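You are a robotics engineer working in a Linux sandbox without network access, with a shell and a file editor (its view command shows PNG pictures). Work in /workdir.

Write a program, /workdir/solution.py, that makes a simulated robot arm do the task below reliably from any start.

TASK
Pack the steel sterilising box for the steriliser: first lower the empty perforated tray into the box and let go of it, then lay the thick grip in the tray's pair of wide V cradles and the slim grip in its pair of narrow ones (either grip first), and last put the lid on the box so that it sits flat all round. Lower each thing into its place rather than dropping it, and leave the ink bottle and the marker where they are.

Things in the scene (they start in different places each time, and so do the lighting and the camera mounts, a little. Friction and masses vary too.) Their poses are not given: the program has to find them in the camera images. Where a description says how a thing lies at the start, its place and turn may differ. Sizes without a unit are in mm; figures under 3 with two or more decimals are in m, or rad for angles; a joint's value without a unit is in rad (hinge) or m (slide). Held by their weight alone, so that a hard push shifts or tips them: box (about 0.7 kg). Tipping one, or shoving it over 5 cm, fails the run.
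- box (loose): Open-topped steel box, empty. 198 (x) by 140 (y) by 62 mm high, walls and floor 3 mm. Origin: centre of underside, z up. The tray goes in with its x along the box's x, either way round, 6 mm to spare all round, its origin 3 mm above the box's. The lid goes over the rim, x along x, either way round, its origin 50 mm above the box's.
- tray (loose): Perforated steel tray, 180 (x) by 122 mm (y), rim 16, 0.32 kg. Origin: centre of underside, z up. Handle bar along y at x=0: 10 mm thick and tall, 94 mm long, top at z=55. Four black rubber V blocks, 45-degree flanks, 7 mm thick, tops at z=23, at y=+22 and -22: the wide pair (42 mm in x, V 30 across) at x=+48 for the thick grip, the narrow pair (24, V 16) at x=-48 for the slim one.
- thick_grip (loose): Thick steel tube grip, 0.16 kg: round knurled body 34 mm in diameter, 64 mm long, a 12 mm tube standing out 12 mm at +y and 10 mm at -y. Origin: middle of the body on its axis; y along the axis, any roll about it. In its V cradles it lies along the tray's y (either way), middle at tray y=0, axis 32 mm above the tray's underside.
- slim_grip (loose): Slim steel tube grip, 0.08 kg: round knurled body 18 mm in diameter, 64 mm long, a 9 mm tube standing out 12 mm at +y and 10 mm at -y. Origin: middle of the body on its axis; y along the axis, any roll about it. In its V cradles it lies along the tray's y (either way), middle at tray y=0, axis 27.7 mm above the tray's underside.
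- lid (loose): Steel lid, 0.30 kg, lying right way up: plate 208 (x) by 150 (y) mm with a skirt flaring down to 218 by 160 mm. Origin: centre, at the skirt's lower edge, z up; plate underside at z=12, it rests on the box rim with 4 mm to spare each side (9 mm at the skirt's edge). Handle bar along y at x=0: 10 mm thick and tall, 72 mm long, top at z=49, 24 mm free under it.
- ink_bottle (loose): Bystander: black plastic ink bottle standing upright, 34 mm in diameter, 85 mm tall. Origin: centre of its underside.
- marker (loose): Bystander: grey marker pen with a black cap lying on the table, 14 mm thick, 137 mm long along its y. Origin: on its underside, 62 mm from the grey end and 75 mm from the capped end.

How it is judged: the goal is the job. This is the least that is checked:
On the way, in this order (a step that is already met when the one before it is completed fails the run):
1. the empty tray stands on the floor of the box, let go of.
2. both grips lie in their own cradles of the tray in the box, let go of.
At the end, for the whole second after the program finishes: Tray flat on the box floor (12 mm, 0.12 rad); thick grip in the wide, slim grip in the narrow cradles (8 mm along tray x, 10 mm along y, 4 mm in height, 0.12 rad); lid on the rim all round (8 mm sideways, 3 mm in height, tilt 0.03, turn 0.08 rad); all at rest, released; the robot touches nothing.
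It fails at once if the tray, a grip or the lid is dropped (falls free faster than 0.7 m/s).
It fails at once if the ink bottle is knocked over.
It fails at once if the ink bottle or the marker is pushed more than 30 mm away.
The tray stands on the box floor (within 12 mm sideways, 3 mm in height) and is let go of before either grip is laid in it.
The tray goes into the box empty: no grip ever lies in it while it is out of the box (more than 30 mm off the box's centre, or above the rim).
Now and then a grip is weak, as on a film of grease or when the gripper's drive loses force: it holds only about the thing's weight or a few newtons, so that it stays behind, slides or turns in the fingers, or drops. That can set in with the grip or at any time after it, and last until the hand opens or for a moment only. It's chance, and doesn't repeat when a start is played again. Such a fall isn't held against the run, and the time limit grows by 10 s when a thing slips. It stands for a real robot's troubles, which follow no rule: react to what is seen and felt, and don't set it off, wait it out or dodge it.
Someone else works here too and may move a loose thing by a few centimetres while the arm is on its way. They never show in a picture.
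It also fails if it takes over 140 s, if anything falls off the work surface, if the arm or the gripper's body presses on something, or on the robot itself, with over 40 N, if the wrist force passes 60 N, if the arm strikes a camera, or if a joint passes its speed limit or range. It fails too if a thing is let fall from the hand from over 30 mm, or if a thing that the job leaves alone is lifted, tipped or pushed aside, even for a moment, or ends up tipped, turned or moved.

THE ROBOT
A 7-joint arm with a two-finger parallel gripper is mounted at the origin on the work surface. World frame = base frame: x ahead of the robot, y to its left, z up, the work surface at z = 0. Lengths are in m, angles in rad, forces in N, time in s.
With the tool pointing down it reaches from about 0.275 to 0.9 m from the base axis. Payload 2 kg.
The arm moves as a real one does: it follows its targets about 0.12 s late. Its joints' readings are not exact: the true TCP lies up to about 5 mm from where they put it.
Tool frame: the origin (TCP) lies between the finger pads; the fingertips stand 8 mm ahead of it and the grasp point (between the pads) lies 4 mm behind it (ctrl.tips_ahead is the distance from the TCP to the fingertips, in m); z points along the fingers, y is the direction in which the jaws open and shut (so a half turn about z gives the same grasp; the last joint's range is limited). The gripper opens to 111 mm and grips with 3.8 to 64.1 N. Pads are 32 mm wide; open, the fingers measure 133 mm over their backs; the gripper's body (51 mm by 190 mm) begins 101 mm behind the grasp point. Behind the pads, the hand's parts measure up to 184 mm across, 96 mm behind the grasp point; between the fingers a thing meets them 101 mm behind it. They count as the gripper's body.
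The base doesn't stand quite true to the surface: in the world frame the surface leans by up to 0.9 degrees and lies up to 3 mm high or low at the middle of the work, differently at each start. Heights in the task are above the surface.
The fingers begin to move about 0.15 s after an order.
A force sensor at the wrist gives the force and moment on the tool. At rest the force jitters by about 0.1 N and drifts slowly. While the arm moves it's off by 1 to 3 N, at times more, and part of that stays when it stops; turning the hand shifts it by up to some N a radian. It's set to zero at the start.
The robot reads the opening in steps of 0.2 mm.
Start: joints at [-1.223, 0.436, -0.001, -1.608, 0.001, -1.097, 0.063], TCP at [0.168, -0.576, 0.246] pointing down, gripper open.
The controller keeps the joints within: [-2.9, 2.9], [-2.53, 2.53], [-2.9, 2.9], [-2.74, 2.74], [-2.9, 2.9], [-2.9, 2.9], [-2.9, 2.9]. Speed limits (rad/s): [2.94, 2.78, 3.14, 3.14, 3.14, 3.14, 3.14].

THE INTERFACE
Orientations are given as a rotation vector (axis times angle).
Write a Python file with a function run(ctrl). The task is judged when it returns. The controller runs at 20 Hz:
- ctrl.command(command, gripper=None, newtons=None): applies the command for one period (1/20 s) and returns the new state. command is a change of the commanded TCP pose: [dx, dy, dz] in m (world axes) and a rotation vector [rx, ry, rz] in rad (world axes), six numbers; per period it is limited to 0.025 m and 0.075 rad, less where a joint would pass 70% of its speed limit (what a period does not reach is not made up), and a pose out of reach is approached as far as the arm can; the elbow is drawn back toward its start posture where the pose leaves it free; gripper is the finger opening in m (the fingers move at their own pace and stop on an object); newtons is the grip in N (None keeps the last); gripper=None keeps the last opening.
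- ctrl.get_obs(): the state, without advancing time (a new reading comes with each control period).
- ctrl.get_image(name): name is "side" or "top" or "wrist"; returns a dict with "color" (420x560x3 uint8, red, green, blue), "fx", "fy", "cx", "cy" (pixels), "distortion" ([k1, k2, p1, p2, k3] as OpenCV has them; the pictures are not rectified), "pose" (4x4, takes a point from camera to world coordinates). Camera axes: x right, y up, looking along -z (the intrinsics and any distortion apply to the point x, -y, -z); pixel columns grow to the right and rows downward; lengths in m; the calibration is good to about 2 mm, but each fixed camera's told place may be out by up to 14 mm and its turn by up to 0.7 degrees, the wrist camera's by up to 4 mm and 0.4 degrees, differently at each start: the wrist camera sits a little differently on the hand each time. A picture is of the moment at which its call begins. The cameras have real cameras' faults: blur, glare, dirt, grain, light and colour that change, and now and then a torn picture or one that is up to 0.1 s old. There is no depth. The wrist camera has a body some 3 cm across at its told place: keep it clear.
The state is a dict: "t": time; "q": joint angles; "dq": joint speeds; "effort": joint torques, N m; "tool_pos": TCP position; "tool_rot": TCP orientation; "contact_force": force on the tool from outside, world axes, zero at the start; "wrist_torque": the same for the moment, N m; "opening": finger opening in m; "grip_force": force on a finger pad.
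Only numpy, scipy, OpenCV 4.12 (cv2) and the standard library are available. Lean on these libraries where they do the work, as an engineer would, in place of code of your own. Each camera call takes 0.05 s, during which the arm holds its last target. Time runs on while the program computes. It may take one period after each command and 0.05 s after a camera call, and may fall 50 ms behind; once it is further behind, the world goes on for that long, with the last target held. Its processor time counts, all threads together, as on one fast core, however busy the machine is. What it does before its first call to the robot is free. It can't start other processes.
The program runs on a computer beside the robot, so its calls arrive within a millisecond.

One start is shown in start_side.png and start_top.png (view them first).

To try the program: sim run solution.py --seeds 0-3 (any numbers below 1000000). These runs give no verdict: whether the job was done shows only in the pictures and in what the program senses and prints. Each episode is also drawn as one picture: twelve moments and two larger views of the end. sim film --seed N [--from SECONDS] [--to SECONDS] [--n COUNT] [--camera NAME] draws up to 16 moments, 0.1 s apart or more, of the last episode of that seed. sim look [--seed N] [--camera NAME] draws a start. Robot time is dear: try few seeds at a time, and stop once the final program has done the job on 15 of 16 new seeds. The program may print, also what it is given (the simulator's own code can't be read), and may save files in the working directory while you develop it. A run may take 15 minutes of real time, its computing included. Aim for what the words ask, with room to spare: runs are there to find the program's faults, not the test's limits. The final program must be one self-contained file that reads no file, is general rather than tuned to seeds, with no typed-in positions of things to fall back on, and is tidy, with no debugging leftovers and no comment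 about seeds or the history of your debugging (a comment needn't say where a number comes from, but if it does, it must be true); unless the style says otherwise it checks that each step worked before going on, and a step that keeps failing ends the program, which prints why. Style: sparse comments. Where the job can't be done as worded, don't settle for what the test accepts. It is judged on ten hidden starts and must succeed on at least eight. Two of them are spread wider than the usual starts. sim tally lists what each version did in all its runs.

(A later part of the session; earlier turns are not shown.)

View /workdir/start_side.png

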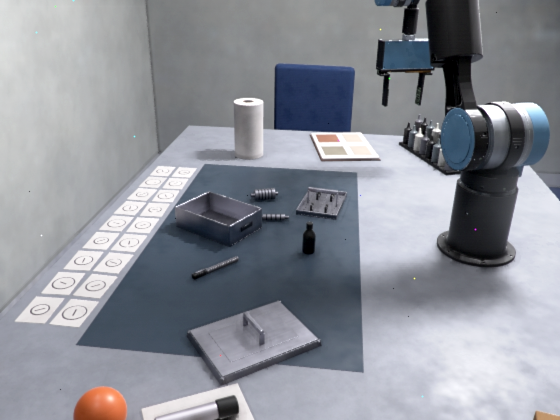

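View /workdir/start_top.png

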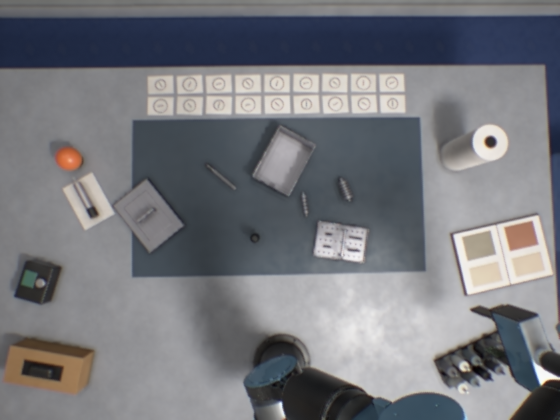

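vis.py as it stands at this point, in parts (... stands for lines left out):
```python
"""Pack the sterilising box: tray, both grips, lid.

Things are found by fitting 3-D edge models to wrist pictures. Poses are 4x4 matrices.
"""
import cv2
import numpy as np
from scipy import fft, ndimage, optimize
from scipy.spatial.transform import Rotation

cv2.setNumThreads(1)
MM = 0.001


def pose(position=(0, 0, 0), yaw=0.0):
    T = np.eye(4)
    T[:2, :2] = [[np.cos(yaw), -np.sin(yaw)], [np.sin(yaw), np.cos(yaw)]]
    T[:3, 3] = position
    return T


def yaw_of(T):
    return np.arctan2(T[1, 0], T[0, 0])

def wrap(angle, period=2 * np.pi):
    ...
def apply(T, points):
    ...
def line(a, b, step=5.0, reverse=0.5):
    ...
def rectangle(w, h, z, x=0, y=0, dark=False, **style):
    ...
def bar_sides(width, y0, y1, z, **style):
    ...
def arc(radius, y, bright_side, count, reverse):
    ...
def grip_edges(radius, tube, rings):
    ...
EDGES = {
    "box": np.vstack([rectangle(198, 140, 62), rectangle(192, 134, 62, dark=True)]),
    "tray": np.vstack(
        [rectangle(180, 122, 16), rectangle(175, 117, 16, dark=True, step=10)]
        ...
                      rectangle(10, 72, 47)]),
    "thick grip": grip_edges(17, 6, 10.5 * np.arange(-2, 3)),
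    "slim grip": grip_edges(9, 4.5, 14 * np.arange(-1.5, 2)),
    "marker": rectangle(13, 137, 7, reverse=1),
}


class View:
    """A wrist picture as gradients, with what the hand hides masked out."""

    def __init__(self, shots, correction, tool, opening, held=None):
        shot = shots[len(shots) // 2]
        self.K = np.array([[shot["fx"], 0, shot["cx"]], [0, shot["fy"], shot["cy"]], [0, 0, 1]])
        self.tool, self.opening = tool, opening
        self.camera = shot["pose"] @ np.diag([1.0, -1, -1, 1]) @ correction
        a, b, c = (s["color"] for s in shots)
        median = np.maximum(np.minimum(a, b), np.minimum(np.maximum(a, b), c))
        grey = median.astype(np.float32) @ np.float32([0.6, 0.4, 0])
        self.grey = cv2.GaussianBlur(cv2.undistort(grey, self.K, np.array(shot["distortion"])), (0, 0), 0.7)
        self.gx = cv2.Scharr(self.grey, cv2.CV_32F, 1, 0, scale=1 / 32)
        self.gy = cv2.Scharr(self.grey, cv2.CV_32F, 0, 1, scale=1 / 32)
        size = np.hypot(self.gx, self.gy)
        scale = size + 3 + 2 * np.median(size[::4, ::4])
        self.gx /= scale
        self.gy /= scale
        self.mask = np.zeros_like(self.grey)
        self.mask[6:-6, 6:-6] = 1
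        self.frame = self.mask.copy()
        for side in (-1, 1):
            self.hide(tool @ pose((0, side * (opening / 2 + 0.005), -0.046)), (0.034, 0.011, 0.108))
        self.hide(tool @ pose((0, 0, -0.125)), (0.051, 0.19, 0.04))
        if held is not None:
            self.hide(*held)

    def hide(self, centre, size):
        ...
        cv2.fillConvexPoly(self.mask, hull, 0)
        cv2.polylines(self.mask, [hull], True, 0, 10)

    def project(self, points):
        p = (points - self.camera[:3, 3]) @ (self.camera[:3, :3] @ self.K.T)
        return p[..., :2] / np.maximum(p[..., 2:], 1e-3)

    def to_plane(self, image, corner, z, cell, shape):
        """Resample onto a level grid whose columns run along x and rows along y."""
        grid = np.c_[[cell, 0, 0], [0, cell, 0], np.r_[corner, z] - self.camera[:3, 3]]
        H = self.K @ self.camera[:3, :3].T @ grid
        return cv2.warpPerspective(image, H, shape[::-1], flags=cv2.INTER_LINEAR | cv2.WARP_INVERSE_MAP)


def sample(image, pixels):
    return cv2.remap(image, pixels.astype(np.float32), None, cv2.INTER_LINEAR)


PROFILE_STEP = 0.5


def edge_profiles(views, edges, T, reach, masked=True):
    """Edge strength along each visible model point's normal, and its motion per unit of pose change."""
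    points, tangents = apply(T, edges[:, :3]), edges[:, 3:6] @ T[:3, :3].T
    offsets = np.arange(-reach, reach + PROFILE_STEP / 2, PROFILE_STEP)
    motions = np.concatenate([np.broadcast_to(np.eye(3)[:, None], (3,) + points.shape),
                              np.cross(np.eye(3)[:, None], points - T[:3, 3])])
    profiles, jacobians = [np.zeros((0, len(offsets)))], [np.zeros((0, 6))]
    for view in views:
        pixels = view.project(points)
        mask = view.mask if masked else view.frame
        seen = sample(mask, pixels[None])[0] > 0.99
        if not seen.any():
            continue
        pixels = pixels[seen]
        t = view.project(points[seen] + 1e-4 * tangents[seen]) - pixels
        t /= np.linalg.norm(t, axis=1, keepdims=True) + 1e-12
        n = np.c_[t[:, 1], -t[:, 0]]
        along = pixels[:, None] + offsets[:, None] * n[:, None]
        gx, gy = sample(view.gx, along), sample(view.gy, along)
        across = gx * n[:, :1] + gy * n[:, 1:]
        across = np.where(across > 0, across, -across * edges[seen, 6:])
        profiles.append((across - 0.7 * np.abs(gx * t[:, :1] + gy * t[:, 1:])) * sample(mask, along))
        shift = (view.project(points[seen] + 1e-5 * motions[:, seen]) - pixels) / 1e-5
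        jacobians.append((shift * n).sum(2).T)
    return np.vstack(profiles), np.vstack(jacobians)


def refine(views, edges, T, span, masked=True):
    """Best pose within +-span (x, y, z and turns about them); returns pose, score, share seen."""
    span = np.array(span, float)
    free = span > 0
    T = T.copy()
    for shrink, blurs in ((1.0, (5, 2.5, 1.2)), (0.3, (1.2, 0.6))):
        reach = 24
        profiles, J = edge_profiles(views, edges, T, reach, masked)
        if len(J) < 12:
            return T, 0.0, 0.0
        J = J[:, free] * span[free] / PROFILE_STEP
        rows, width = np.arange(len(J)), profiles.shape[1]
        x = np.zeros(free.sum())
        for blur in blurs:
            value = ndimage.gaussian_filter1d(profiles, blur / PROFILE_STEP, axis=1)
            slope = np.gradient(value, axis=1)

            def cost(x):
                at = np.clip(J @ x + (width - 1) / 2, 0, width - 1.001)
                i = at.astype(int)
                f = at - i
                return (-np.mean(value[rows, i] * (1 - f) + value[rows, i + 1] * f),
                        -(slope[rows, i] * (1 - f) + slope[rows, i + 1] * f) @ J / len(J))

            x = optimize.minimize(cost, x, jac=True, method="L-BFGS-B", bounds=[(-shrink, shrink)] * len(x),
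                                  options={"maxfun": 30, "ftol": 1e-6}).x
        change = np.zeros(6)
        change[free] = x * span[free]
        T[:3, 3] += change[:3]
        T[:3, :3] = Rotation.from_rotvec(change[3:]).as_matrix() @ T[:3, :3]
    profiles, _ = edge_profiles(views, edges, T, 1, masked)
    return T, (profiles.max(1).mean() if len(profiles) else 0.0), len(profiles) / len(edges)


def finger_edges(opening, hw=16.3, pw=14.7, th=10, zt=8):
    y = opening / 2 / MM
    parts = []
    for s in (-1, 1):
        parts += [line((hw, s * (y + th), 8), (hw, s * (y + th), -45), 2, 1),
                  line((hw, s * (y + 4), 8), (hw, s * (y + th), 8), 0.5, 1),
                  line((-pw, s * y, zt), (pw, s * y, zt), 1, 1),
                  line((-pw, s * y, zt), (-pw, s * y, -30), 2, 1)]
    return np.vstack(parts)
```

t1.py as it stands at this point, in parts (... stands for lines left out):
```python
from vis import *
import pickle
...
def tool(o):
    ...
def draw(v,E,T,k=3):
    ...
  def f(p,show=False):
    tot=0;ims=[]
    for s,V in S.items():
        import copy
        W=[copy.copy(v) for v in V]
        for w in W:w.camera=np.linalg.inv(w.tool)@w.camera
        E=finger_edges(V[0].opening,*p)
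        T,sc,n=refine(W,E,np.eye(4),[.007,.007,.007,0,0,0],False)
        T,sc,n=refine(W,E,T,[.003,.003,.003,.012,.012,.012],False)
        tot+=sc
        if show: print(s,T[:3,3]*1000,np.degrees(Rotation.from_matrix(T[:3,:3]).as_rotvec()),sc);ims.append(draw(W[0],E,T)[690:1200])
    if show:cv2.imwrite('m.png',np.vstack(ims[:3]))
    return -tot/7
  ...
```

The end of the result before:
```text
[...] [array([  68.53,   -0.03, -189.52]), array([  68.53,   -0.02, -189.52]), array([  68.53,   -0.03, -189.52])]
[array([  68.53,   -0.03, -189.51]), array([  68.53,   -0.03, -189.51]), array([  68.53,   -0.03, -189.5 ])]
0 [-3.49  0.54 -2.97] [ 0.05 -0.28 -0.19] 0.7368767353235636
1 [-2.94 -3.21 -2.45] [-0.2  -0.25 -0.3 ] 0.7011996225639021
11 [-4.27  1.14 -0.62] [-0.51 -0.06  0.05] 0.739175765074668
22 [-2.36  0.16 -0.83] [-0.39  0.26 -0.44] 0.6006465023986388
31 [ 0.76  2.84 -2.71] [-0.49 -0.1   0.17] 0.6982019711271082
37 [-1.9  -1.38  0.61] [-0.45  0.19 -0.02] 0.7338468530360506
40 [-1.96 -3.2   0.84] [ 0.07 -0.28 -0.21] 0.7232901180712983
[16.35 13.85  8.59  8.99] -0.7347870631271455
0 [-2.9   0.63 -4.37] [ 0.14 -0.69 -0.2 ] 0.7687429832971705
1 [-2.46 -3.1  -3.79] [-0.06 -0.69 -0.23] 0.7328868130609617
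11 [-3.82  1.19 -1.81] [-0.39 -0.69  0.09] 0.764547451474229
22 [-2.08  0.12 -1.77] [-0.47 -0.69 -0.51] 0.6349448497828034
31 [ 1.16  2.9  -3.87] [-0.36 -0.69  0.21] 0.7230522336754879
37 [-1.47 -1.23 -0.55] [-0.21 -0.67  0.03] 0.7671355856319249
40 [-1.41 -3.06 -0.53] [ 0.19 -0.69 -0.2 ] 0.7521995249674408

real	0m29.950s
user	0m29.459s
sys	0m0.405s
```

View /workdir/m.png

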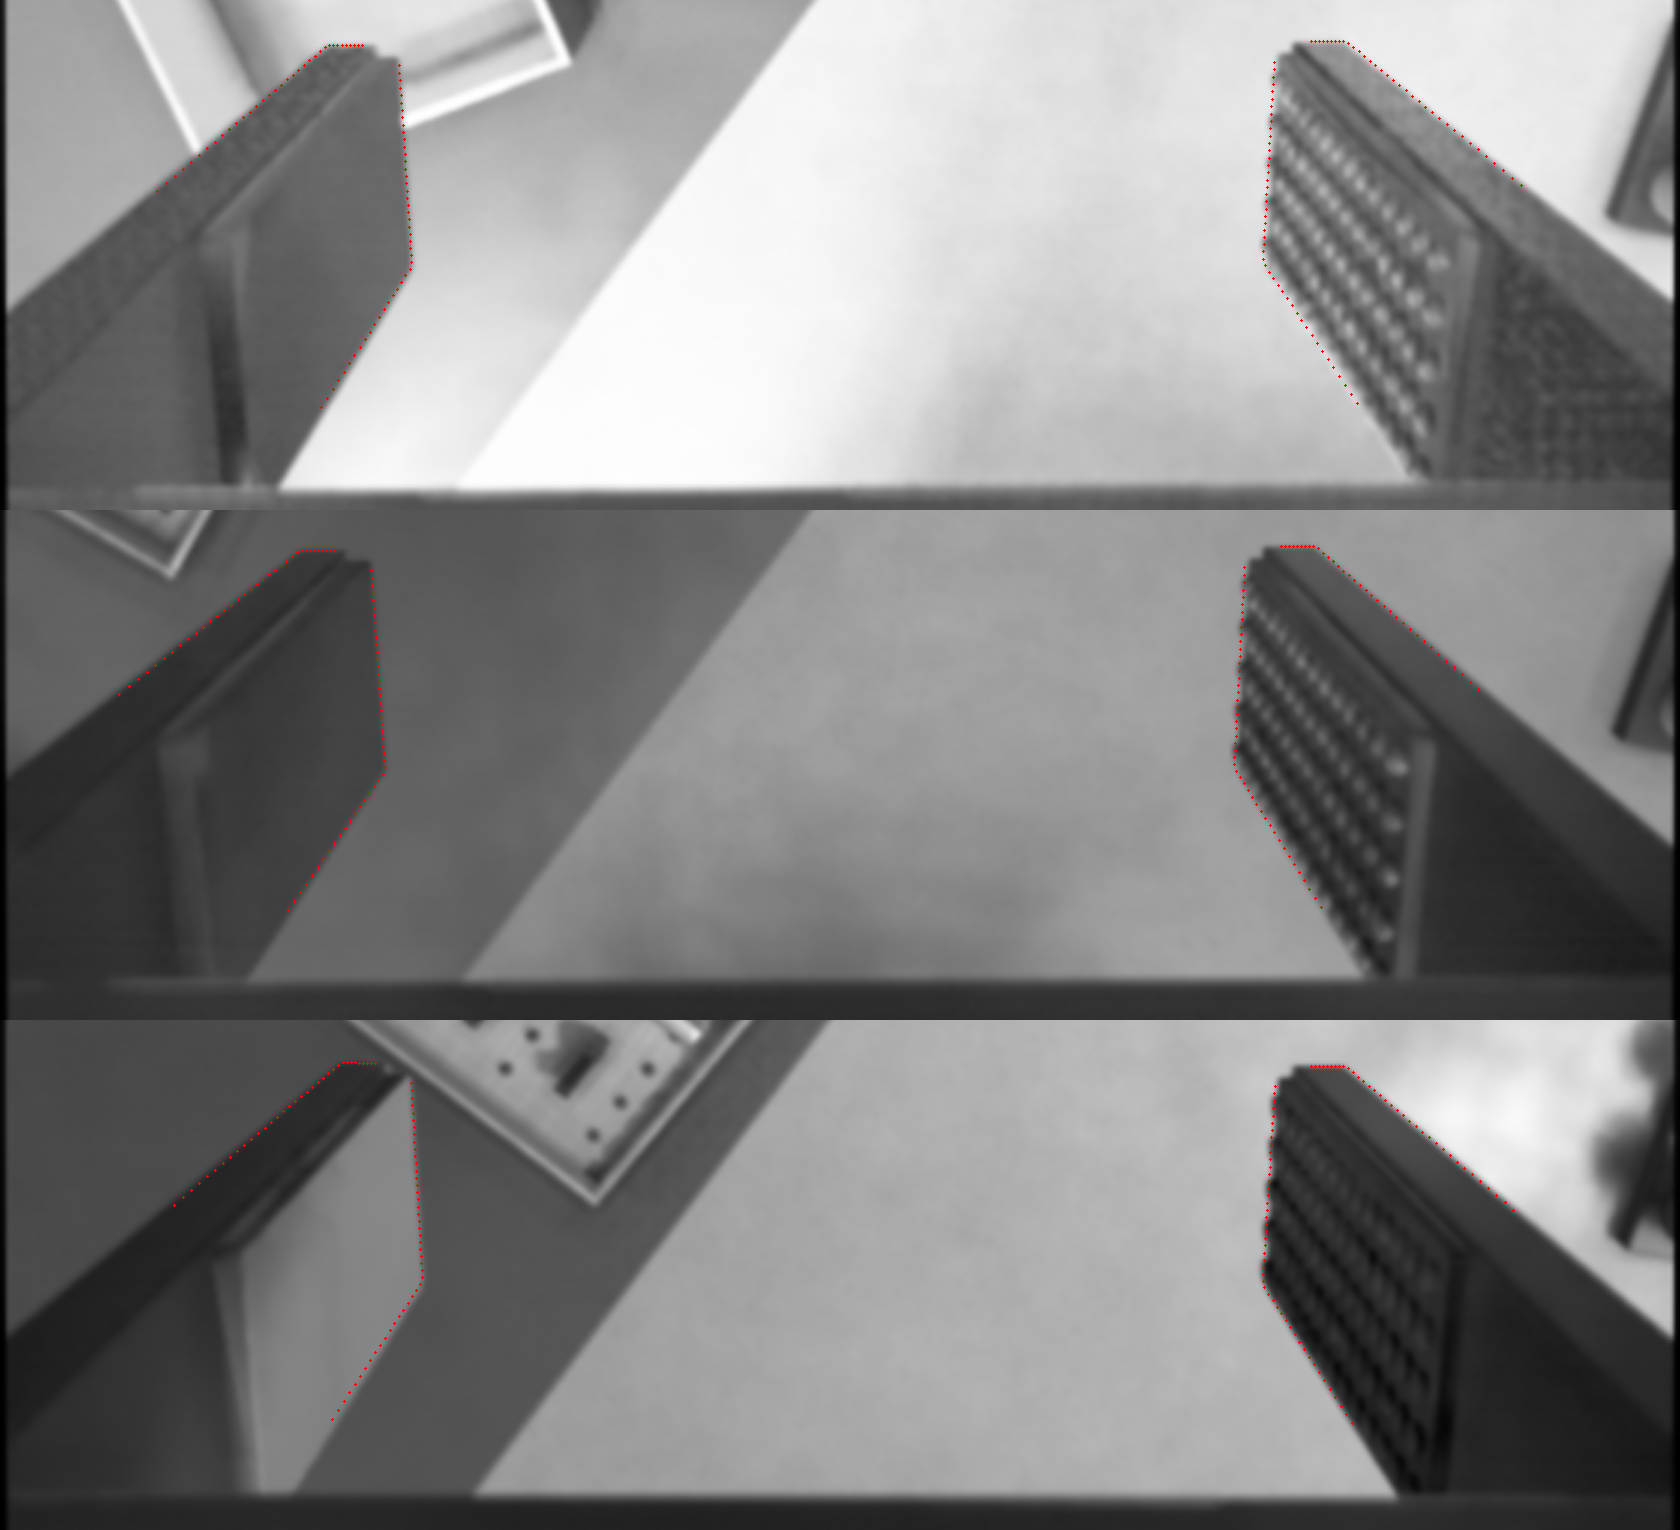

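```bash
cd /workdir; python3 - <<'E'
s=open('vis.py').read()
s=s[:s.index('def finger_edges')]
s+='''def camera_correction(views):
    """Where the wrist camera really sits, from where the open fingertips show in its pictures."""
    y = views[0].opening / 2 / MM
    edges = np.vstack([line(a, b, step, 1) for s in (-1, 1) for a, b, step in (
        ((16.3, s * (y + 9.3), 8), (16.3, s * (y + 9.3), -15), 1.5),
        ((16.3, s * (y + 4), 8), (16.3, s * (y + 9), 8), 0.4),
        ((-14, s * y, 8), (14, s * y, 8), 1),
        ((-14.3, s * y, 8), (-14.3, s * y, -10), 1.5))])
    in_hand = [copy.copy(view) for view in views]
    for view in in_hand:
        view.camera = np.linalg.inv(view.tool) @ view.camera
    fingers, score, _ = refine(in_hand, edges, np.eye(4), (0.007, 0.007, 0.007, 0, 0, 0.012), masked=False)
    mount = in_hand[0].camera
    return np.linalg.inv(mount) @ np.linalg.inv(fingers) @ mount if score > 0.2 else np.eye(4)


def mosaic(views, images, corner, z, cell, shape):
    """Mean of the views' images on a level grid."""
    total, weight = 0, 0
    for view, image in zip(views, images):
        total = total + np.atleast_3d(view.to_plane(np.atleast_3d(image) * view.mask[..., None], corner, z, cell, shape))
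        weight = weight + view.to_plane(view.mask, corner, z, cell, shape)
    return total / np.maximum(weight, 1)[..., None]


def candidates(views, edges, centre, half, yaws, count, cell):
    """Likeliest level poses within +-half of centre, by correlating edge directions."""
    r = int(np.linalg.norm(edges[:, :2], axis=1).max() / cell) + 2
    n = (np.broadcast_to(half, 2) / cell).astype(int)
    z = centre[2] + np.median(edges[:, 2])
    field = mosaic(views, [view.directions(cell, z) for view in views], centre[:2] - (n + r) * cell, z, cell,
                   tuple(2 * (n[::-1] + r) + 1))
    scores = []
    for yaw in yaws:
        at = (apply(pose(yaw=yaw), edges[:, :3]) / cell).round().astype(int) + r
        angle = 2 * (np.arctan2(edges[:, 4], edges[:, 3]) + yaw)
        template = np.zeros((2 * r + 1, 2 * r + 1, 2), np.float32)
        np.add.at(template, (at[:, 1], at[:, 0]), -np.c_[np.cos(angle), np.sin(angle)])
        scores.append(cv2.matchTemplate(field, template, cv2.TM_CCORR))
    best = np.max(scores, 0)
    found = []
    for _ in range(count):
        col, row = cv2.minMaxLoc(best)[3]
        yaw = yaws[np.argmax([s[row, col] for s in scores])]
        found.append(pose(centre + np.r_[((col, row) - n) * cell, 0], yaw))
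        cv2.circle(best, (col, row), int(np.clip(np.max(half) / 8, 0.008, 0.04) / cell), -1e9, -1)
    return found
'''
s=s.replace('import cv2\n','import copy\n\nimport cv2\n').replace('fft, ','')
s=s.replace('''    def to_plane(''','''    def directions(self, cell, z):
        """Edge strength as a vector at twice the gradient's world angle, blurred to the cell size."""
        g = (self.gx - 1j * self.gy) * np.complex64(np.exp(1j * yaw_of(self.camera)))
        g = g * g / (np.abs(g) + 1e-6)
        return cv2.GaussianBlur(np.dstack([g.real, g.imag]), (0, 0), 0.7 * cell * self.K[0, 0] / (self.camera[2, 3] - z))

    def to_plane(''')
open('vis.py','w').write(s)
E
cat > t2.py <<'E'
from t1 import *
import time
Z={'thick grip':.017,'slim grip':.009}
res={}
for s,V in S.items():
    C=camera_correction(V)
    for v in V:v.camera=v.camera@C
    print('==',s,C[:3,3]*1000)
    for k,E in EDGES.items():
        t=time.time()
        c=candidates(V,E,np.array([.48,0,Z.get(k,0)]),(.28,.56),np.arange(0,np.pi,.17 if k in Z else .07),4,.003)
        t1=time.time();out=[]
        for T in c:
            var=[pose((0,d,0)) for d in (-.012,-.006,0,.006,.012)] if k in Z else [pose(),pose(yaw=np.pi)] if k=='tray' else [pose()]
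            r=sorted([refine(V,E,T@d,(.008,.008,.012,0,0,.15 if k in Z else .06)) for d in var],key=lambda r:-r[1])
            out.append(r[0]+(r[-1][1],))
        res[s,k]=max(out,key=lambda r:r[1])[0]
        print(k.ljust(10),'%.2f %.2f'%(t1-t,time.time()-t1),' | '.join('%s %.2f(%.2f) n%.1f'%((T[:3,3]*1000).round(),sc,lo,n) for T,sc,n,lo in out))
pickle.dump((S,res),open('data/res.pk','wb'))
rows=[]
for k,z,h in (('tray',.003,.12),('lid',.015,.12),('box',.062,.12),('thick grip',.015,.06),('slim grip',.008,.06)):
    row=[]
    for s in (1,11,22,31):
        W=[copy.copy(v) for v in S[s]]
        for w in W:w.camera=np.linalg.inv(res[s,k])@w.camera
        row.append(mosaic(W,[w.grey for w in W],np.array([-h,-h*.75]),z,h/240,(360,480))[...,0])
    rows.append(np.hstack(row))
cv2.imwrite('m.png',np.vstack(rows))
E
OMP_NUM_THREADS=1 python3 t2.py
```

View /workdir/m.png

```text
== 0 [-0.25 -3.96  2.42]
box        0.37 0.09 [ 494. -367.   -5.] 0.72(0.72) n2.6 | [ 622. -103.   -9.] 0.30(0.30) n2.7 | [ 502. -407.   -5.] 0.34(0.34) n2.7 | [477. 390. -13.] 0.29(0.29) n2.5
tray       0.42 0.16 [466. 382.  -1.] 0.62(0.59) n2.8 | [ 503. -374.    5.] 0.39(0.39) n2.8 | [435. 352.  -3.] 0.35(0.34) n2.6 | [ 634. -108.   -6.] 0.23(0.23) n3.0
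lid        0.35 0.09 [ 612. -100.   -1.] 0.72(0.72) n2.8 | [ 482. -376.    7.] 0.43(0.43) n2.8 | [ 634. -141.    2.] 0.35(0.35) n2.8 | [597. -73.   2.] 0.37(0.37) n2.8
thick grip 0.15 0.28 [ 407. -365.   27.] 0.10(0.02) n2.3 | [ 446. -280.   22.] 0.11(0.06) n2.3 | [500. 352.  22.] 0.13(0.06) n3.0 | [680. 304.   1.] 0.06(0.04) n2.2
slim grip  0.15 0.23 [430. 442.  25.] 0.07(0.04) n3.0 | [ 445. -261.   -7.] 0.09(0.06) n2.1 | [396. 408.  21.] 0.08(0.05) n2.7 | [ 469. -223.   -5.] 0.02(0.02) n2.0
marker     0.32 0.05 [704. 248. -10.] 0.68(0.68) n2.9 | [ 679. -194.   -6.] 0.63(0.63) n2.9 | [534. 317. -12.] 0.63(0.63) n3.5 | [400. 443.   6.] 0.58(0.58) n2.5
== 1 [ 3.53 -3.29  1.69]
box        0.34 0.08 [505. 403.  -4.] 0.74(0.74) n2.4 | [531. 418.  -4.] 0.49(0.49) n2.3 | [716. -49.  -6.] 0.33(0.33) n1.9 | [481. 389.  -3.] 0.42(0.42) n2.4
tray       0.43 0.18 [ 559. -353.    1.] 0.62(0.61) n3.1 | [519. 412.   2.] 0.39(0.39) n2.9 | [ 563. -443.    5.] 0.35(0.34) n2.5 | [696. -46.  -8.] 0.33(0.33) n2.7
lid        0.36 0.09 [717. -53.  -8.] 0.72(0.72) n2.3 | [510. 392.  12.] 0.40(0.40) n2.7 | [ 574. -339.   -7.] 0.32(0.32) n2.9 | [ 616. -101.  -10.] 0.29(0.29) n2.8
thick grip 0.16 0.31 [456. 320.  33.] 0.12(0.06) n1.9 | [ 672. -261.    7.] 0.40(0.09) n3.0 | [415. 379.  14.] 0.08(0.05) n2.5 | [ 512. -413.   25.] 0.09(0.06) n3.0
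slim grip  0.18 0.32 [ 675. -260.   15.] 0.32(0.19) n3.0 | [449. 311.  22.] 0.10(0.07) n1.9 | [ 540. -424.    5.] 0.11(0.05) n3.0 | [418. 353.  24.] 0.04(0.02) n2.3
marker     0.36 0.05 [680. 198.  -7.] 0.68(0.68) n3.0 | [419. 345.  -5.] 0.58(0.58) n2.1 | [ 712. -147.   -8.] 0.60(0.60) n2.4 | [595. 447.  12.] 0.59(0.59) n2.8
== 11 [-1.55 -4.18 -0.06]
box        0.39 0.09 [615.  91.  -7.] 0.80(0.80) n2.6 | [640.  75.  -6.] 0.43(0.43) n2.7 | [ 395. -419.   -8.] 0.30(0.30) n2.0 | [591. 107.  -6.] 0.46(0.46) n2.5
tray       0.47 0.18 [ 392. -411.   -4.] 0.74(0.69) n2.3 | [621.  86.   8.] 0.34(0.33) n2.9 | [ 385. -507.   -5.] 0.36(0.31) n2.3 | [395. 279. -11.] 0.30(0.29) n2.1
lid        0.40 0.09 [348. 286.  -8.] 0.71(0.71) n1.7 | [ 379. -421.  -16.] 0.46(0.46) n2.3 | [608.  89.  15.] 0.38(0.38) n2.7 | [ 407. -398.   -2.] 0.32(0.32) n2.5
thick grip 0.16 0.32 [ 382. -472.   33.] 0.08(0.04) n2.1 | [ 464. -145.   29.] 0.08(0.02) n2.0 | [ 346. -449.    1.] 0.13(0.04) n2.5 | [563. 187.   4.] 0.09(0.03) n3.1
slim grip  0.16 0.31 [ 632. -340.    4.] 0.46(0.28) n2.3 | [ 412. -353.   25.] 0.07(0.05) n2.1 | [624. 264.  15.] 0.36(0.19) n3.0 | [ 372. -475.   18.] 0.09(0.04) n2.0
marker     0.34 0.04 [ 333. -430.    0.] 0.73(0.73) n2.1 | [ 336. -382.   -3.] 0.71(0.71) n2.1 | [ 412. -116.  -16.] 0.71(0.71) n2.3 | [460. 286.  -9.] 0.57(0.57) n2.3
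== 22 [ 0.04 -9.07 -1.15]
box        0.38 0.09 [ 332. -349.   -9.] 0.70(0.70) n1.5 | [383. 391. -15.] 0.43(0.43) n2.0 | [ 338. -380.   -3.] 0.37(0.37) n1.6 | [680.   7. -13.] 0.29(0.29) n2.6
tray       0.47 0.19 [692.  12. -11.] 0.68(0.64) n2.9 | [ 337. -354.   16.] 0.37(0.37) n1.8 | [348. 383. -12.] 0.31(0.31) n2.2 | [390. 394. -16.] 0.34(0.33) n2.4
lid        0.40 0.10 [367. 388. -12.] 0.79(0.79) n2.3 | [676.   3. -11.] 0.31(0.31) n3.1 | [ 330. -342.   16.] 0.38(0.38) n1.6 | [708.  23. -15.] 0.42(0.42) n2.6
thick grip 0.17 0.28 [ 245. -414.   32.] 0.14(0.10) n1.0 | [ 393. -113.   33.] 0.06(0.01) n0.8 | [725. -48.  32.] 0.11(0.06) n2.9 | [311. 416.  29.] 0.08(0.06) n1.5
slim grip  0.17 0.23 [ 571. -140.   11.] 0.34(0.20) n3.4 | [ 231. -421.   -7.] 0.05(0.03) n1.0 | [ 382. -102.   25.] 0.03(-0.00) n0.5 | [718.  68.  12.] 0.08(0.05) n2.8
marker     0.37 0.05 [ 425. -148.   -9.] 0.73(0.73) n2.4 | [746. -22. -16.] 0.67(0.67) n3.0 | [754.  25. -16.] 0.67(0.67) n2.8 | [ 293. -312.  -11.] 0.48(0.48) n1.9
== 31 [-3.46  0.19  2.95]
box        0.35 0.09 [ 533. -473.   -5.] 0.74(0.74) n1.9 | [ 657. -117.   -6.] 0.34(0.34) n2.8 | [524. 256. -16.] 0.26(0.26) n2.4 | [ 503. -501.   -6.] 0.44(0.44) n1.9
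tray       0.45 0.21 [515. 245.  -3.] 0.73(0.68) n2.8 | [ 661. -106.   -5.] 0.33(0.32) n3.0 | [551. 157.   6.] 0.30(0.27) n3.0 | [ 647. -149.   -5.] 0.30(0.30) n3.1
lid        0.37 0.09 [ 655. -128.   -3.] 0.75(0.75) n2.8 | [ 540. -473.   16.] 0.35(0.35) n2.0 | [523. 262.  -4.] 0.29(0.29) n2.8 | [506. 228. -11.] 0.36(0.36) n2.8
thick grip 0.15 0.28 [538. 183.   8.] 0.10(0.05) n2.5 | [505. 186.   1.] 0.11(0.06) n2.3 | [581. 200.   8.] 0.17(0.12) n3.0 | [443.  90.   8.] 0.44(0.12) n2.2
slim grip  0.16 0.31 [555. 238.  25.] 0.12(0.07) n3.4 | [502. 159.   4.] 0.14(0.07) n2.0 | [639. 109.   1.] 0.06(0.04) n3.6 | [478. 298.  19.] 0.07(0.05) n3.1
marker     0.34 0.04 [708. -51.   2.] 0.60(0.60) n2.7 | [ 739. -109.    6.] 0.61(0.61) n2.0 | [ 472. -122.  -14.] 0.63(0.63) n2.4 | [470. 203.   1.] 0.63(0.63) n2.0
== 37 [ 1.01 -1.6  -0.97]
box        0.35 0.08 [709. -90.  -7.] 0.80(0.80) n2.1 | [ 392. -288.    2.] 0.36(0.36) n1.9 | [363. 430. -16.] 0.24(0.24) n2.0 | [679. -97.  -7.] 0.42(0.42) n2.5
tray       0.43 0.15 [349. 422. -12.] 0.65(0.64) n2.1 | [694. -94.  11.] 0.34(0.33) n2.5 | [ 398. -279.   -6.] 0.31(0.31) n2.3 | [ 391. -319.   -9.] 0.32(0.31) n2.3
lid        0.36 0.09 [ 377. -275.   -6.] 0.75(0.75) n2.0 | [715. -92.  16.] 0.43(0.43) n2.1 | [ 403. -313.   -5.] 0.33(0.33) n2.4 | [ 360. -250.   -7.] 0.47(0.47) n1.7
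thick grip 0.16 0.28 [360. 346.   1.] 0.14(0.07) n2.0 | [409. 388.   1.] 0.10(0.06) n2.6 | [313. 438.   1.] 0.09(0.07) n1.6 | [502.  56.  12.] 0.33(0.18) n2.0
slim grip  0.16 0.25 [506.  52.  17.] 0.38(0.18) n2.0 | [316. 477.  25.] 0.10(0.06) n1.5 | [346. 377.  11.] 0.11(0.06) n2.1 | [285. 452.  25.] 0.13(0.09) n1.1
marker     0.35 0.05 [ 635. -237.    0.] 0.71(0.71) n3.0 | [ 425. -377.   -7.] 0.65(0.65) n2.7 | [ 420. -193.    4.] 0.63(0.63) n2.2 | [ 454. -357.   -7.] 0.59(0.59) n3.0
== 40 [ 3.35 -1.64 -0.98]
box        0.37 0.08 [415. 325.  -4.] 0.71(0.71) n2.5 | [ 435. -336.   -5.] 0.36(0.36) n2.7 | [445. 308.   4.] 0.43(0.43) n2.6 | [392. 340.   4.] 0.44(0.44) n2.3
tray       0.45 0.18 [572.  38.  -3.] 0.70(0.68) n2.8 | [421. 315. -13.] 0.38(0.37) n2.5 | [ 407. -359.    2.] 0.37(0.36) n2.6 | [ 439. -333.   -0.] 0.37(0.36) n2.7
lid        0.36 0.09 [ 422. -346.    1.] 0.78(0.78) n2.7 | [424. 298. -16.] 0.38(0.38) n2.6 | [ 419. -376.    4.] 0.44(0.44) n2.5 | [578.  12. -12.] 0.31(0.31) n2.9
thick grip 0.16 0.32 [634.  14.  10.] 0.09(0.05) n3.0 | [638.  88.  26.] 0.09(0.04) n3.1 | [547. -22.  27.] 0.17(0.09) n1.9 | [527.  97.  27.] 0.12(0.07) n2.3
slim grip  0.16 0.29 [533.  64.  -0.] 0.09(0.07) n2.1 | [ 393. -352.   25.] 0.07(0.00) n2.1 | [ 621. -312.    5.] 0.40(0.05) n2.6 | [524.   4.  -2.] 0.09(0.06) n1.9
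marker     0.36 0.06 [640. 190.  -5.] 0.67(0.67) n3.0 | [555. 100.  -8.] 0.61(0.61) n3.1 | [589. -31.  -6.] 0.61(0.61) n2.9 | [604.  92.  -9.] 0.67(0.67) n3.7
[ WARN:0@21.879] global loadsave.cpp:1063 imwrite_ Unsupported depth image for selected encoder is fallbacked to CV_8U.
```

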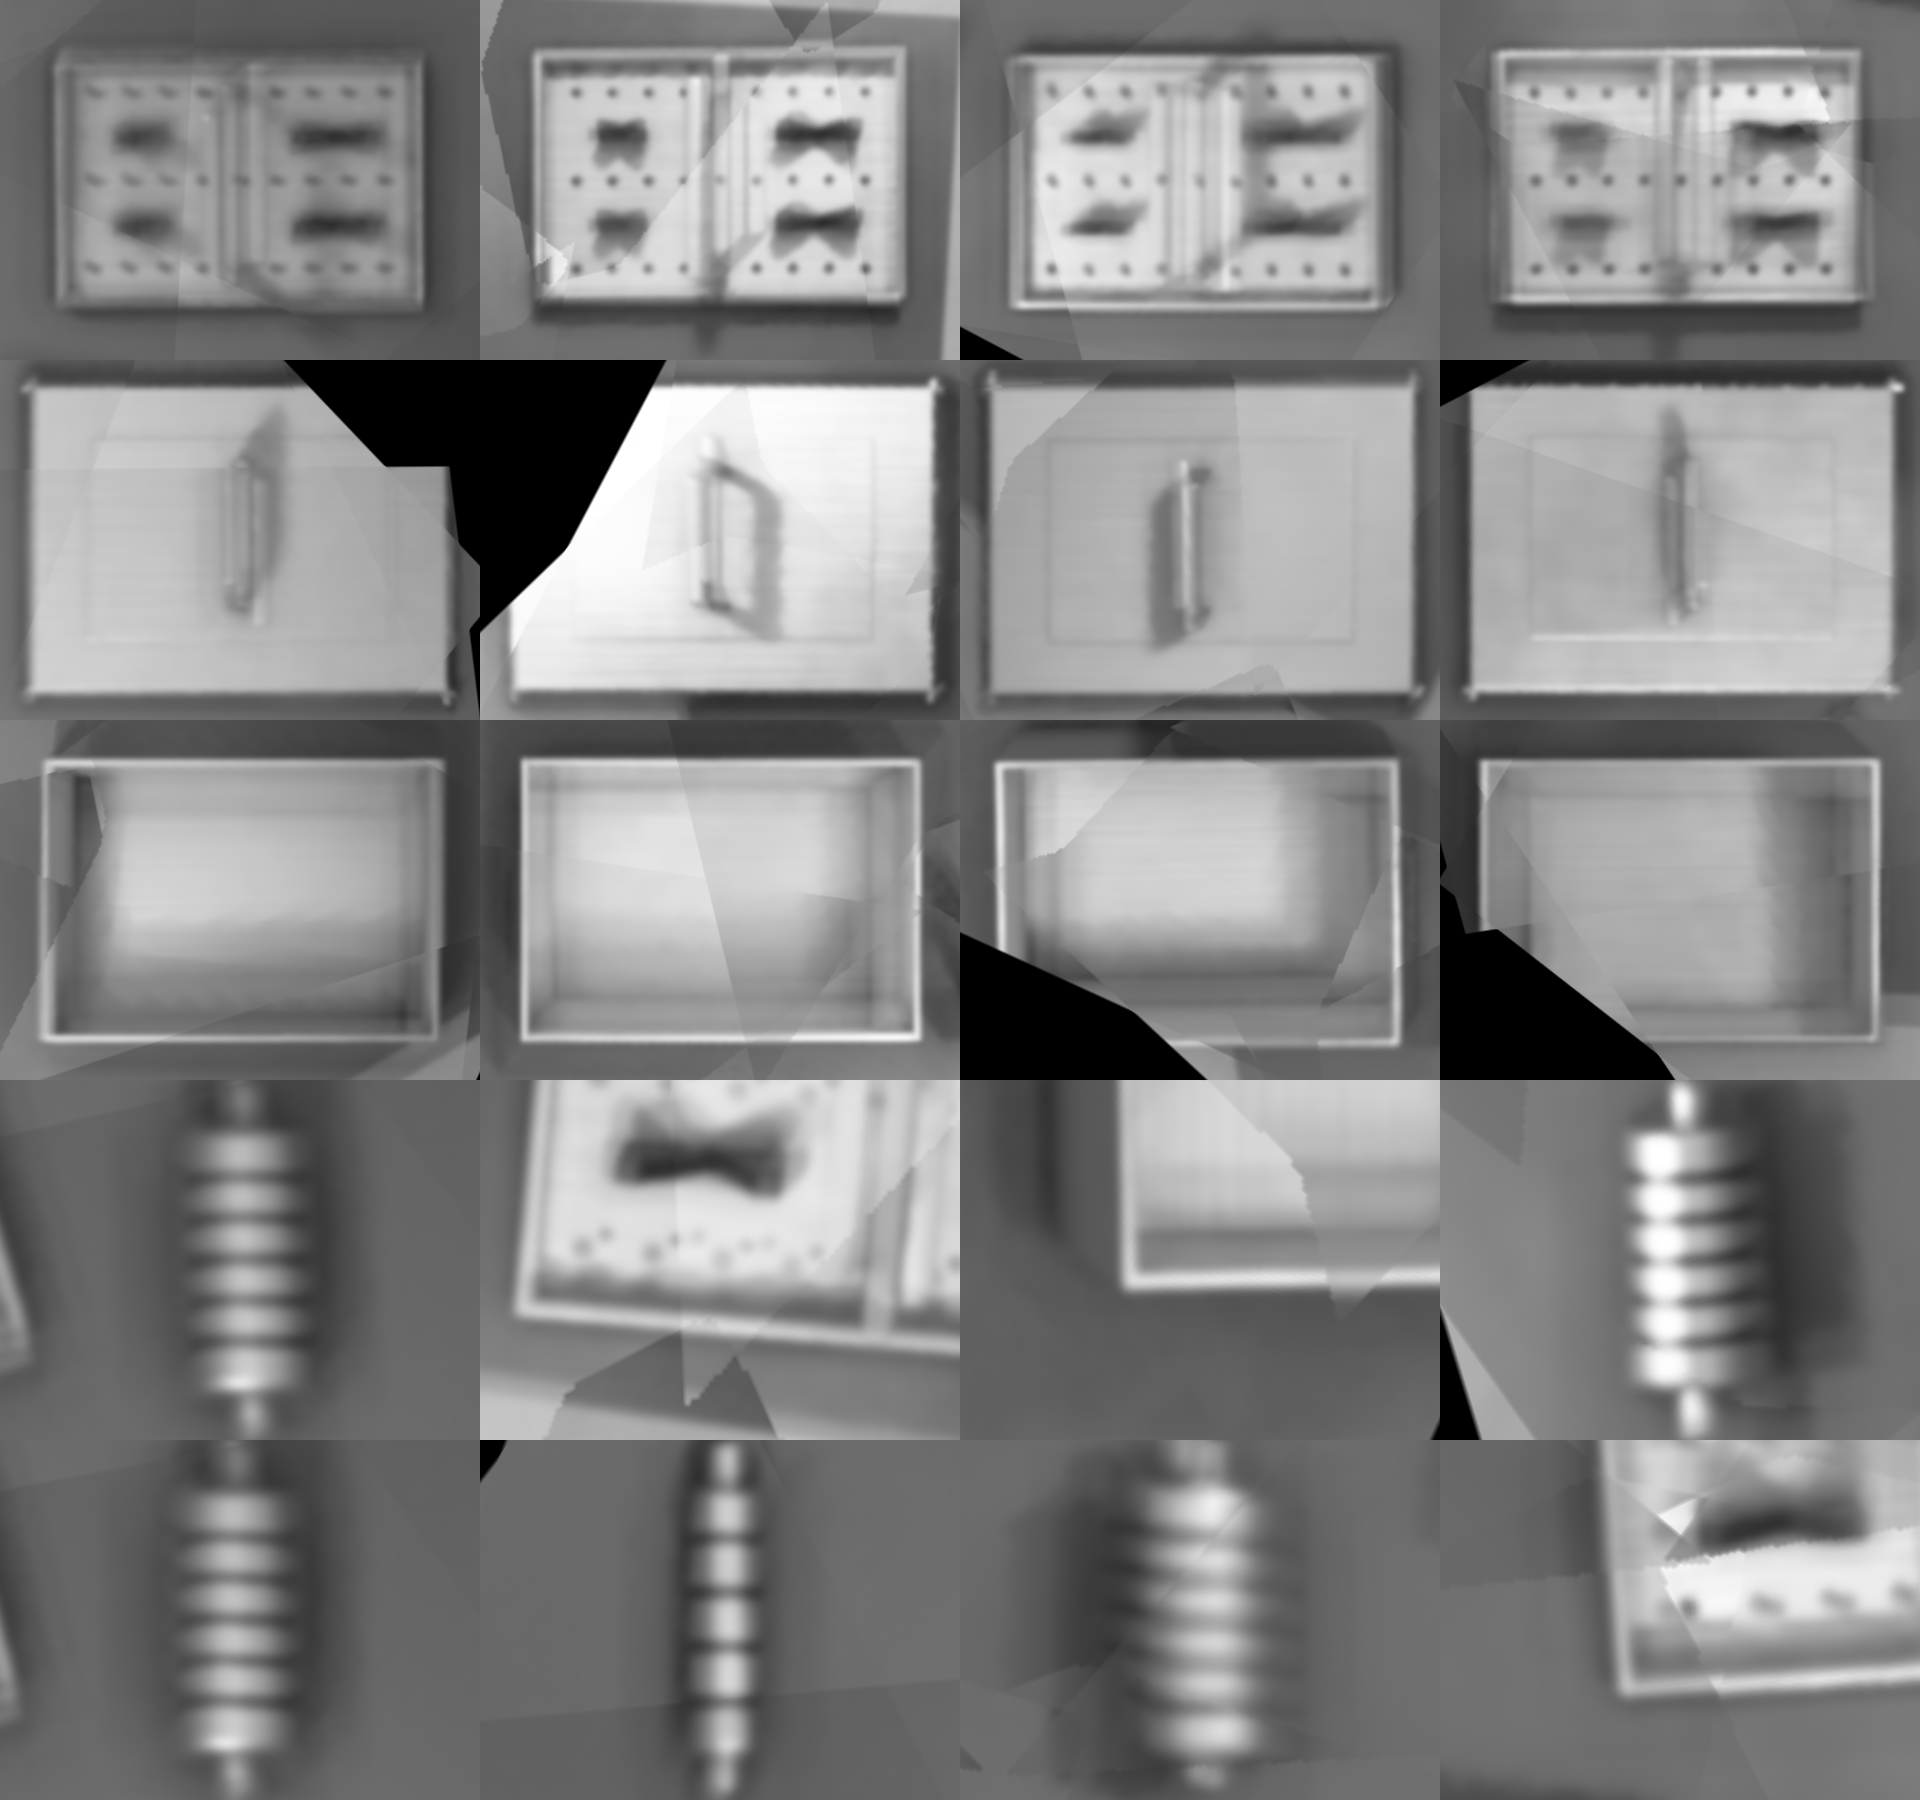

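```bash
cd /workdir; python3 - <<'E'
s=open('vis.py').read()
a=s.index('EDGES = {');b=s.index('class View')
s=s[:a]+'''TRAY_INSIDE = np.vstack(
    [rectangle(w, 7, 20, x, y, dark=True, reverse=0) for x, w in ((48, 42), (-48, 24)) for y in (-22, 22)]
    + [rectangle(5, 5, 3, x, y, dark=True, reverse=0) for x in range(-72, 73, 18) for y in (-44, 0, 44) if x])
EDGES = {
    "box": np.vstack([rectangle(198, 140, 62, step=4), rectangle(192, 134, 62, dark=True, step=4)]),
    "tray": np.vstack([rectangle(180, 122, 16, step=3), rectangle(175, 117, 16, dark=True, step=8), TRAY_INSIDE]),
    "lid": np.vstack([rectangle(210, 152, 15, step=3), rectangle(10, 72, 47)]),
    "marker": rectangle(13, 137, 7, reverse=1),
    **{name: grip_edges(*shape) for name, shape in GRIPS.items()},
}


# ---------------------------------------------------------------- vision

'''+s[b:]
s=s.replace('''MM = 0.001
''','''MM = 0.001

# Body radius, tube radius and places of the dark rings, in mm.
GRIPS = {"thick grip": (17, 6, 10.2 * np.arange(-2, 3)), "slim grip": (9, 4.5, 13.6 * np.arange(-1.5, 2))}
SIZE = {"box": (0.198, 0.140, 0.062), "tray": (0.180, 0.122, 0.016), "lid": (0.218, 0.160, 0.015),
        "thick grip": (0.034, 0.088, 0.034), "slim grip": (0.018, 0.088, 0.018)}
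''')
s=s.replace('''    fingers, score, _ = refine(in_hand, edges, np.eye(4), (0.007, 0.007, 0.007, 0, 0, 0.012), masked=False)
''','''    starts = [pose((x, y, 0)) for x in (-0.005, -0.002, 0.001, 0.004) for y in (-0.002, 0.002)]
    fingers, score = best_fit(in_hand, edges, starts, (0.003, 0.005, 0.005, 0, 0, 0.012))
''').replace('''@ view.camera
    starts''','''@ view.camera
        view.mask = np.ones_like(view.mask)
    starts''')
s=s.replace(', masked=True','').replace(', masked)',')').replace('''        mask = view.mask if masked else view.frame
''','').replace('sample(mask,','sample(view.mask,').replace('        self.frame = self.mask.copy()\n','')
s=s.replace('returns pose, score, share seen','returns pose and score').replace('return T, 0.0, 0.0','return T, 0.0')
s=s.replace('''    return T, (profiles.max(1).mean() if len(profiles) else 0.0), len(profiles) / len(edges)
''','''    return T, profiles.max(1).sum() / max(len(profiles), 0.3 * len(edges))


def best_fit(views, edges, starts, span):
    return max((refine(views, edges, T, span) for T in starts), key=lambda fit: fit[1])
''')
s+='''

def band_pass(image, cell):
    return cv2.GaussianBlur(image, (0, 0), 0.0009 / cell) - cv2.GaussianBlur(image, (0, 0), 0.003 / cell)


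@functools.cache
def ring_templates(name, cell):
    """A grip as seen from above, a bright ridge cut by dark rings, at every turn."""
    radius, tube, rings = GRIPS[name]
    n = int(0.05 / cell)
    rows, cols = np.mgrid[-n:n + 1, -n:n + 1] * cell / MM
    templates = []
    for yaw in np.arange(24) * np.pi / 24:
        x, y = cols * np.cos(yaw) + rows * np.sin(yaw), rows * np.cos(yaw) - cols * np.sin(yaw)
        dark = sum(np.exp(-((y - ring) / 1.8) ** 2) for ring in rings)
        image = ((abs(y) < 32) * np.exp(-(x / (0.7 * radius)) ** 2) * (1 - 1.4 * dark)
                 + (abs(abs(y) - 38.5) < 5) * 0.7 * np.exp(-(x / (0.7 * tube)) ** 2))
        outline = ((abs(x) < radius + 5) & (abs(y) < 48)).astype(np.float32)
        image = band_pass(image.astype(np.float32), cell) * outline
        templates.append((yaw, image / np.linalg.norm(image), outline))
    return templates


def ring_candidates(views, name, centre, half, cell=0.0015):
    """Each view's best match of the ring pattern, as (correlation, pose), best first."""
    templates = ring_templates(name, cell)
    r = len(templates[0][1]) // 2
    n = (np.broadcast_to(half, 2) / cell).astype(int) + r
    found = []
    for view in views:
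        grid = centre[:2] - n * cell, centre[2] + 0.8 * GRIPS[name][0] * MM, cell, tuple(2 * n[::-1] + 1)
        mask = view.to_plane(view.mask, *grid)
        x, y, w, h = cv2.boundingRect((mask > 0.5).astype(np.uint8))
        if min(w, h) <= 2 * r:
            continue
        image = (band_pass(view.to_plane(np.sqrt(view.grey), *grid), cell) * mask)[y:y + h, x:x + w]
        energy = image * image + 0.01
        peaks = []
        for yaw, template, outline in templates:
            match = cv2.matchTemplate(image, template, cv2.TM_CCORR)
            _, score, _, at = cv2.minMaxLoc(match / np.sqrt(cv2.matchTemplate(energy, outline, cv2.TM_CCORR)))
            peaks.append((score, pose(centre + np.r_[(np.add(at, (x, y)) + r - n) * cell, 0], yaw)))
        found.append(max(peaks, key=lambda peak: peak[0]))
    return sorted(found, key=lambda peak: -peak[0])
'''
s=s.replace('import copy\n','import copy\nimport functools\n')
open('vis.py','w').write(s)
E
cat > t3.py <<'E'
from t1 import *
import time
_,res=pickle.load(open('data/res.pk','rb'))
ims=[];mo=[]
for s,V in S.items():
    t=time.time();C=camera_correction(V)
    for v in V:v.camera=v.camera@C
    print('==',s,C[:3,3]*1000,time.time()-t)
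    row=[]
    for k in GRIPS:
        t=time.time()
        c=ring_candidates(V,k,np.array([.5,0,GRIPS[k][0]*MM]),(.3,.6));t1=time.time()
        print(k,'%.2f'%(t1-t),[(round(sc,2),(T[:2,3]*1000).round().astype(int).tolist()) for sc,T in c])
        T,sc=best_fit(V,EDGES[k],[c[0][1]@pose((0,d,z)) for d in (-.01,0,.01) for z in (-.008,0,.008)],(.006,.004,.006,0,0,.12));print('    ',T[:3,3]*1000,sc)
        res[s,k]=T
        W=[copy.copy(v) for v in V]
        for w in W:w.camera=np.linalg.inv(T)@w.camera
        row.append(mosaic(W,[w.grey for w in W],np.array([-.04,-.06]),GRIPS[k][0]*.0008,.0004,(300,200))[...,0])
    ims.append(np.vstack(row))
    for v in V:
        for k in SIZE: v.hide(res[s,k]@pose((0,0,0 if k in GRIPS else SIZE[k][2]/2)),SIZE[k])
    c=candidates(V,EDGES['marker'],np.array([.5,0,0]),(.25,.45),np.arange(0,np.pi,.1),3,.004)
    T,sc=best_fit(V,EDGES['marker'],c,(.008,.008,.01,0,0,.1))
    cell=.004;cor=np.array([.25,-.5])
    m=mosaic(V,[np.log((v.grey+10)/(cv2.medianBlur(v.grey.astype('u1'),81)+np.float32(10))) for v in V],cor,.045,cell,(250,135))
    b=cv2.minMaxLoc(cv2.GaussianBlur(m,(0,0),3))[2]
    g=cv2.cvtColor((m*150+150).clip(0,255).astype('u1'),8);cv2.circle(g,b,8,(0,0,255));cv2.circle(g,((T[:2,3]-cor)/cell).astype(int).tolist(),8,(0,255,0));mo.append(cv2.resize(g,(200,370)))
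cv2.imwrite('m.png',np.vstack([cv2.cvtColor(np.hstack(ims).astype('u1'),8),np.hstack(mo)]))
E
OMP_NUM_THREADS=1 python3 t3.py
```

View /workdir/m.png

```text
== 0 [-0.22 -3.99  2.34] 0.23971796035766602
thick grip 0.49 [(0.57, [425, -204]), (0.45, [424, -194]), (0.44, [466, 447]), (0.43, [473, 318]), (0.4, [402, -330]), (0.39, [510, 291]), (0.3, [544, -39])]
     [ 426.72 -198.8    22.74] 0.32901647136086415
slim grip 0.52 [(0.69, [462, 84]), (0.54, [464, 82]), (0.36, [462, 448]), (0.36, [464, -201]), (0.32, [556, -460]), (0.32, [594, -369]), (0.29, [522, 381])]
     [460.3   81.95   3.  ] 0.4097317382214233
== 1 [ 3.37 -3.34  2.02] 0.23551511764526367
thick grip 0.51 [(0.81, [672, -260]), (0.74, [671, -262]), (0.63, [671, -258]), (0.38, [432, 351]), (0.37, [492, 308]), (0.35, [708, -54]), (0.34, [491, -348])]
     [ 673.06 -260.32    7.73] 0.4223879774983126
slim grip 0.49 [(0.65, [538, 112]), (0.59, [539, 111]), (0.51, [557, 87]), (0.35, [692, -310]), (0.3, [659, 188]), (0.3, [478, 456]), (0.28, [606, -378])]
     [524.89 118.98   1.2 ] 0.29211601857569275
== 11 [-1.53 -4.2  -0.19] 0.2702808380126953
thick grip 0.53 [(0.74, [624, 266]), (0.65, [624, 264]), (0.51, [624, 260]), (0.39, [347, -454]), (0.35, [638, 21]), (0.34, [329, -342]), (0.33, [349, 297])]
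     [625.4  264.71   9.2 ] 0.4618403043918665
slim grip 0.55 [(0.65, [631, -339]), (0.63, [631, -338]), (0.38, [596, -366]), (0.38, [596, 291]), (0.38, [665, 230]), (0.34, [665, 228]), (0.32, [424, 374])]
     [ 631.68 -340.09    4.63] 0.4625865668035673
== 22 [ 0.15 -2.44  0.28] 0.26108670234680176
thick grip 0.51 [(0.79, [566, -141]), (0.76, [566, -134]), (0.73, [566, -147]), (0.57, [568, -119]), (0.39, [358, 369]), (0.36, [236, -333]), (0.29, [329, 315])]
     [ 564.69 -144.01   13.27] 0.30079577079091635
slim grip 0.51 [(0.61, [464, 8]), (0.56, [466, 5]), (0.55, [470, -12]), (0.37, [419, -144]), (0.33, [342, 456]), (0.32, [310, 408]), (0.3, [299, -420])]
     [459.71   3.2    1.2 ] 0.4252912309649572
== 31 [-3.36  0.23  2.89] 0.25065183639526367
thick grip 0.49 [(0.64, [449, 94]), (0.63, [449, 92]), (0.39, [576, 266]), (0.39, [538, 300]), (0.38, [448, -438]), (0.35, [560, -405]), (0.33, [442, -447])]
     [443.51  90.57  11.  ] 0.44368951422670516
slim grip 0.51 [(0.71, [653, 96]), (0.62, [653, 94]), (0.57, [660, 81]), (0.55, [637, 117]), (0.34, [497, 228]), (0.3, [626, -413]), (0.26, [305, -298])]
     [654.17  95.27   5.7 ] 0.43291747296610816
== 37 [ 0.99 -1.6  -0.86] 0.24857783317565918
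thick grip 0.47 [(0.74, [512, 50]), (0.64, [507, 54]), (0.42, [604, -99]), (0.37, [372, -279]), (0.34, [452, 386]), (0.3, [416, 417]), (0.29, [352, -348])]
     [505.47  53.28  11.42] 0.42805044388478647
slim grip 0.51 [(0.59, [468, -56]), (0.58, [470, -62]), (0.35, [526, 86]), (0.32, [347, 492]), (0.32, [418, -231]), (0.31, [252, 460]), (0.29, [360, -254])]
     [469.21 -57.47   9.2 ] 0.4210656977950401
== 40 [ 3.47 -1.59 -0.9 ] 0.26817989349365234
thick grip 0.52 [(0.67, [458, 148]), (0.59, [464, 146]), (0.57, [450, 152]), (0.41, [418, -358]), (0.37, [366, 273]), (0.35, [449, -258]), (0.35, [334, -363])]
     [457.72 151.05  22.98] 0.4099087930779114
slim grip 0.53 [(0.73, [623, -312]), (0.72, [621, -312]), (0.5, [623, -284]), (0.38, [478, 176]), (0.38, [479, 180]), (0.34, [484, -344]), (0.28, [365, 422])]
     [ 622.24 -312.11    4.8 ] 0.4146951677713664
```

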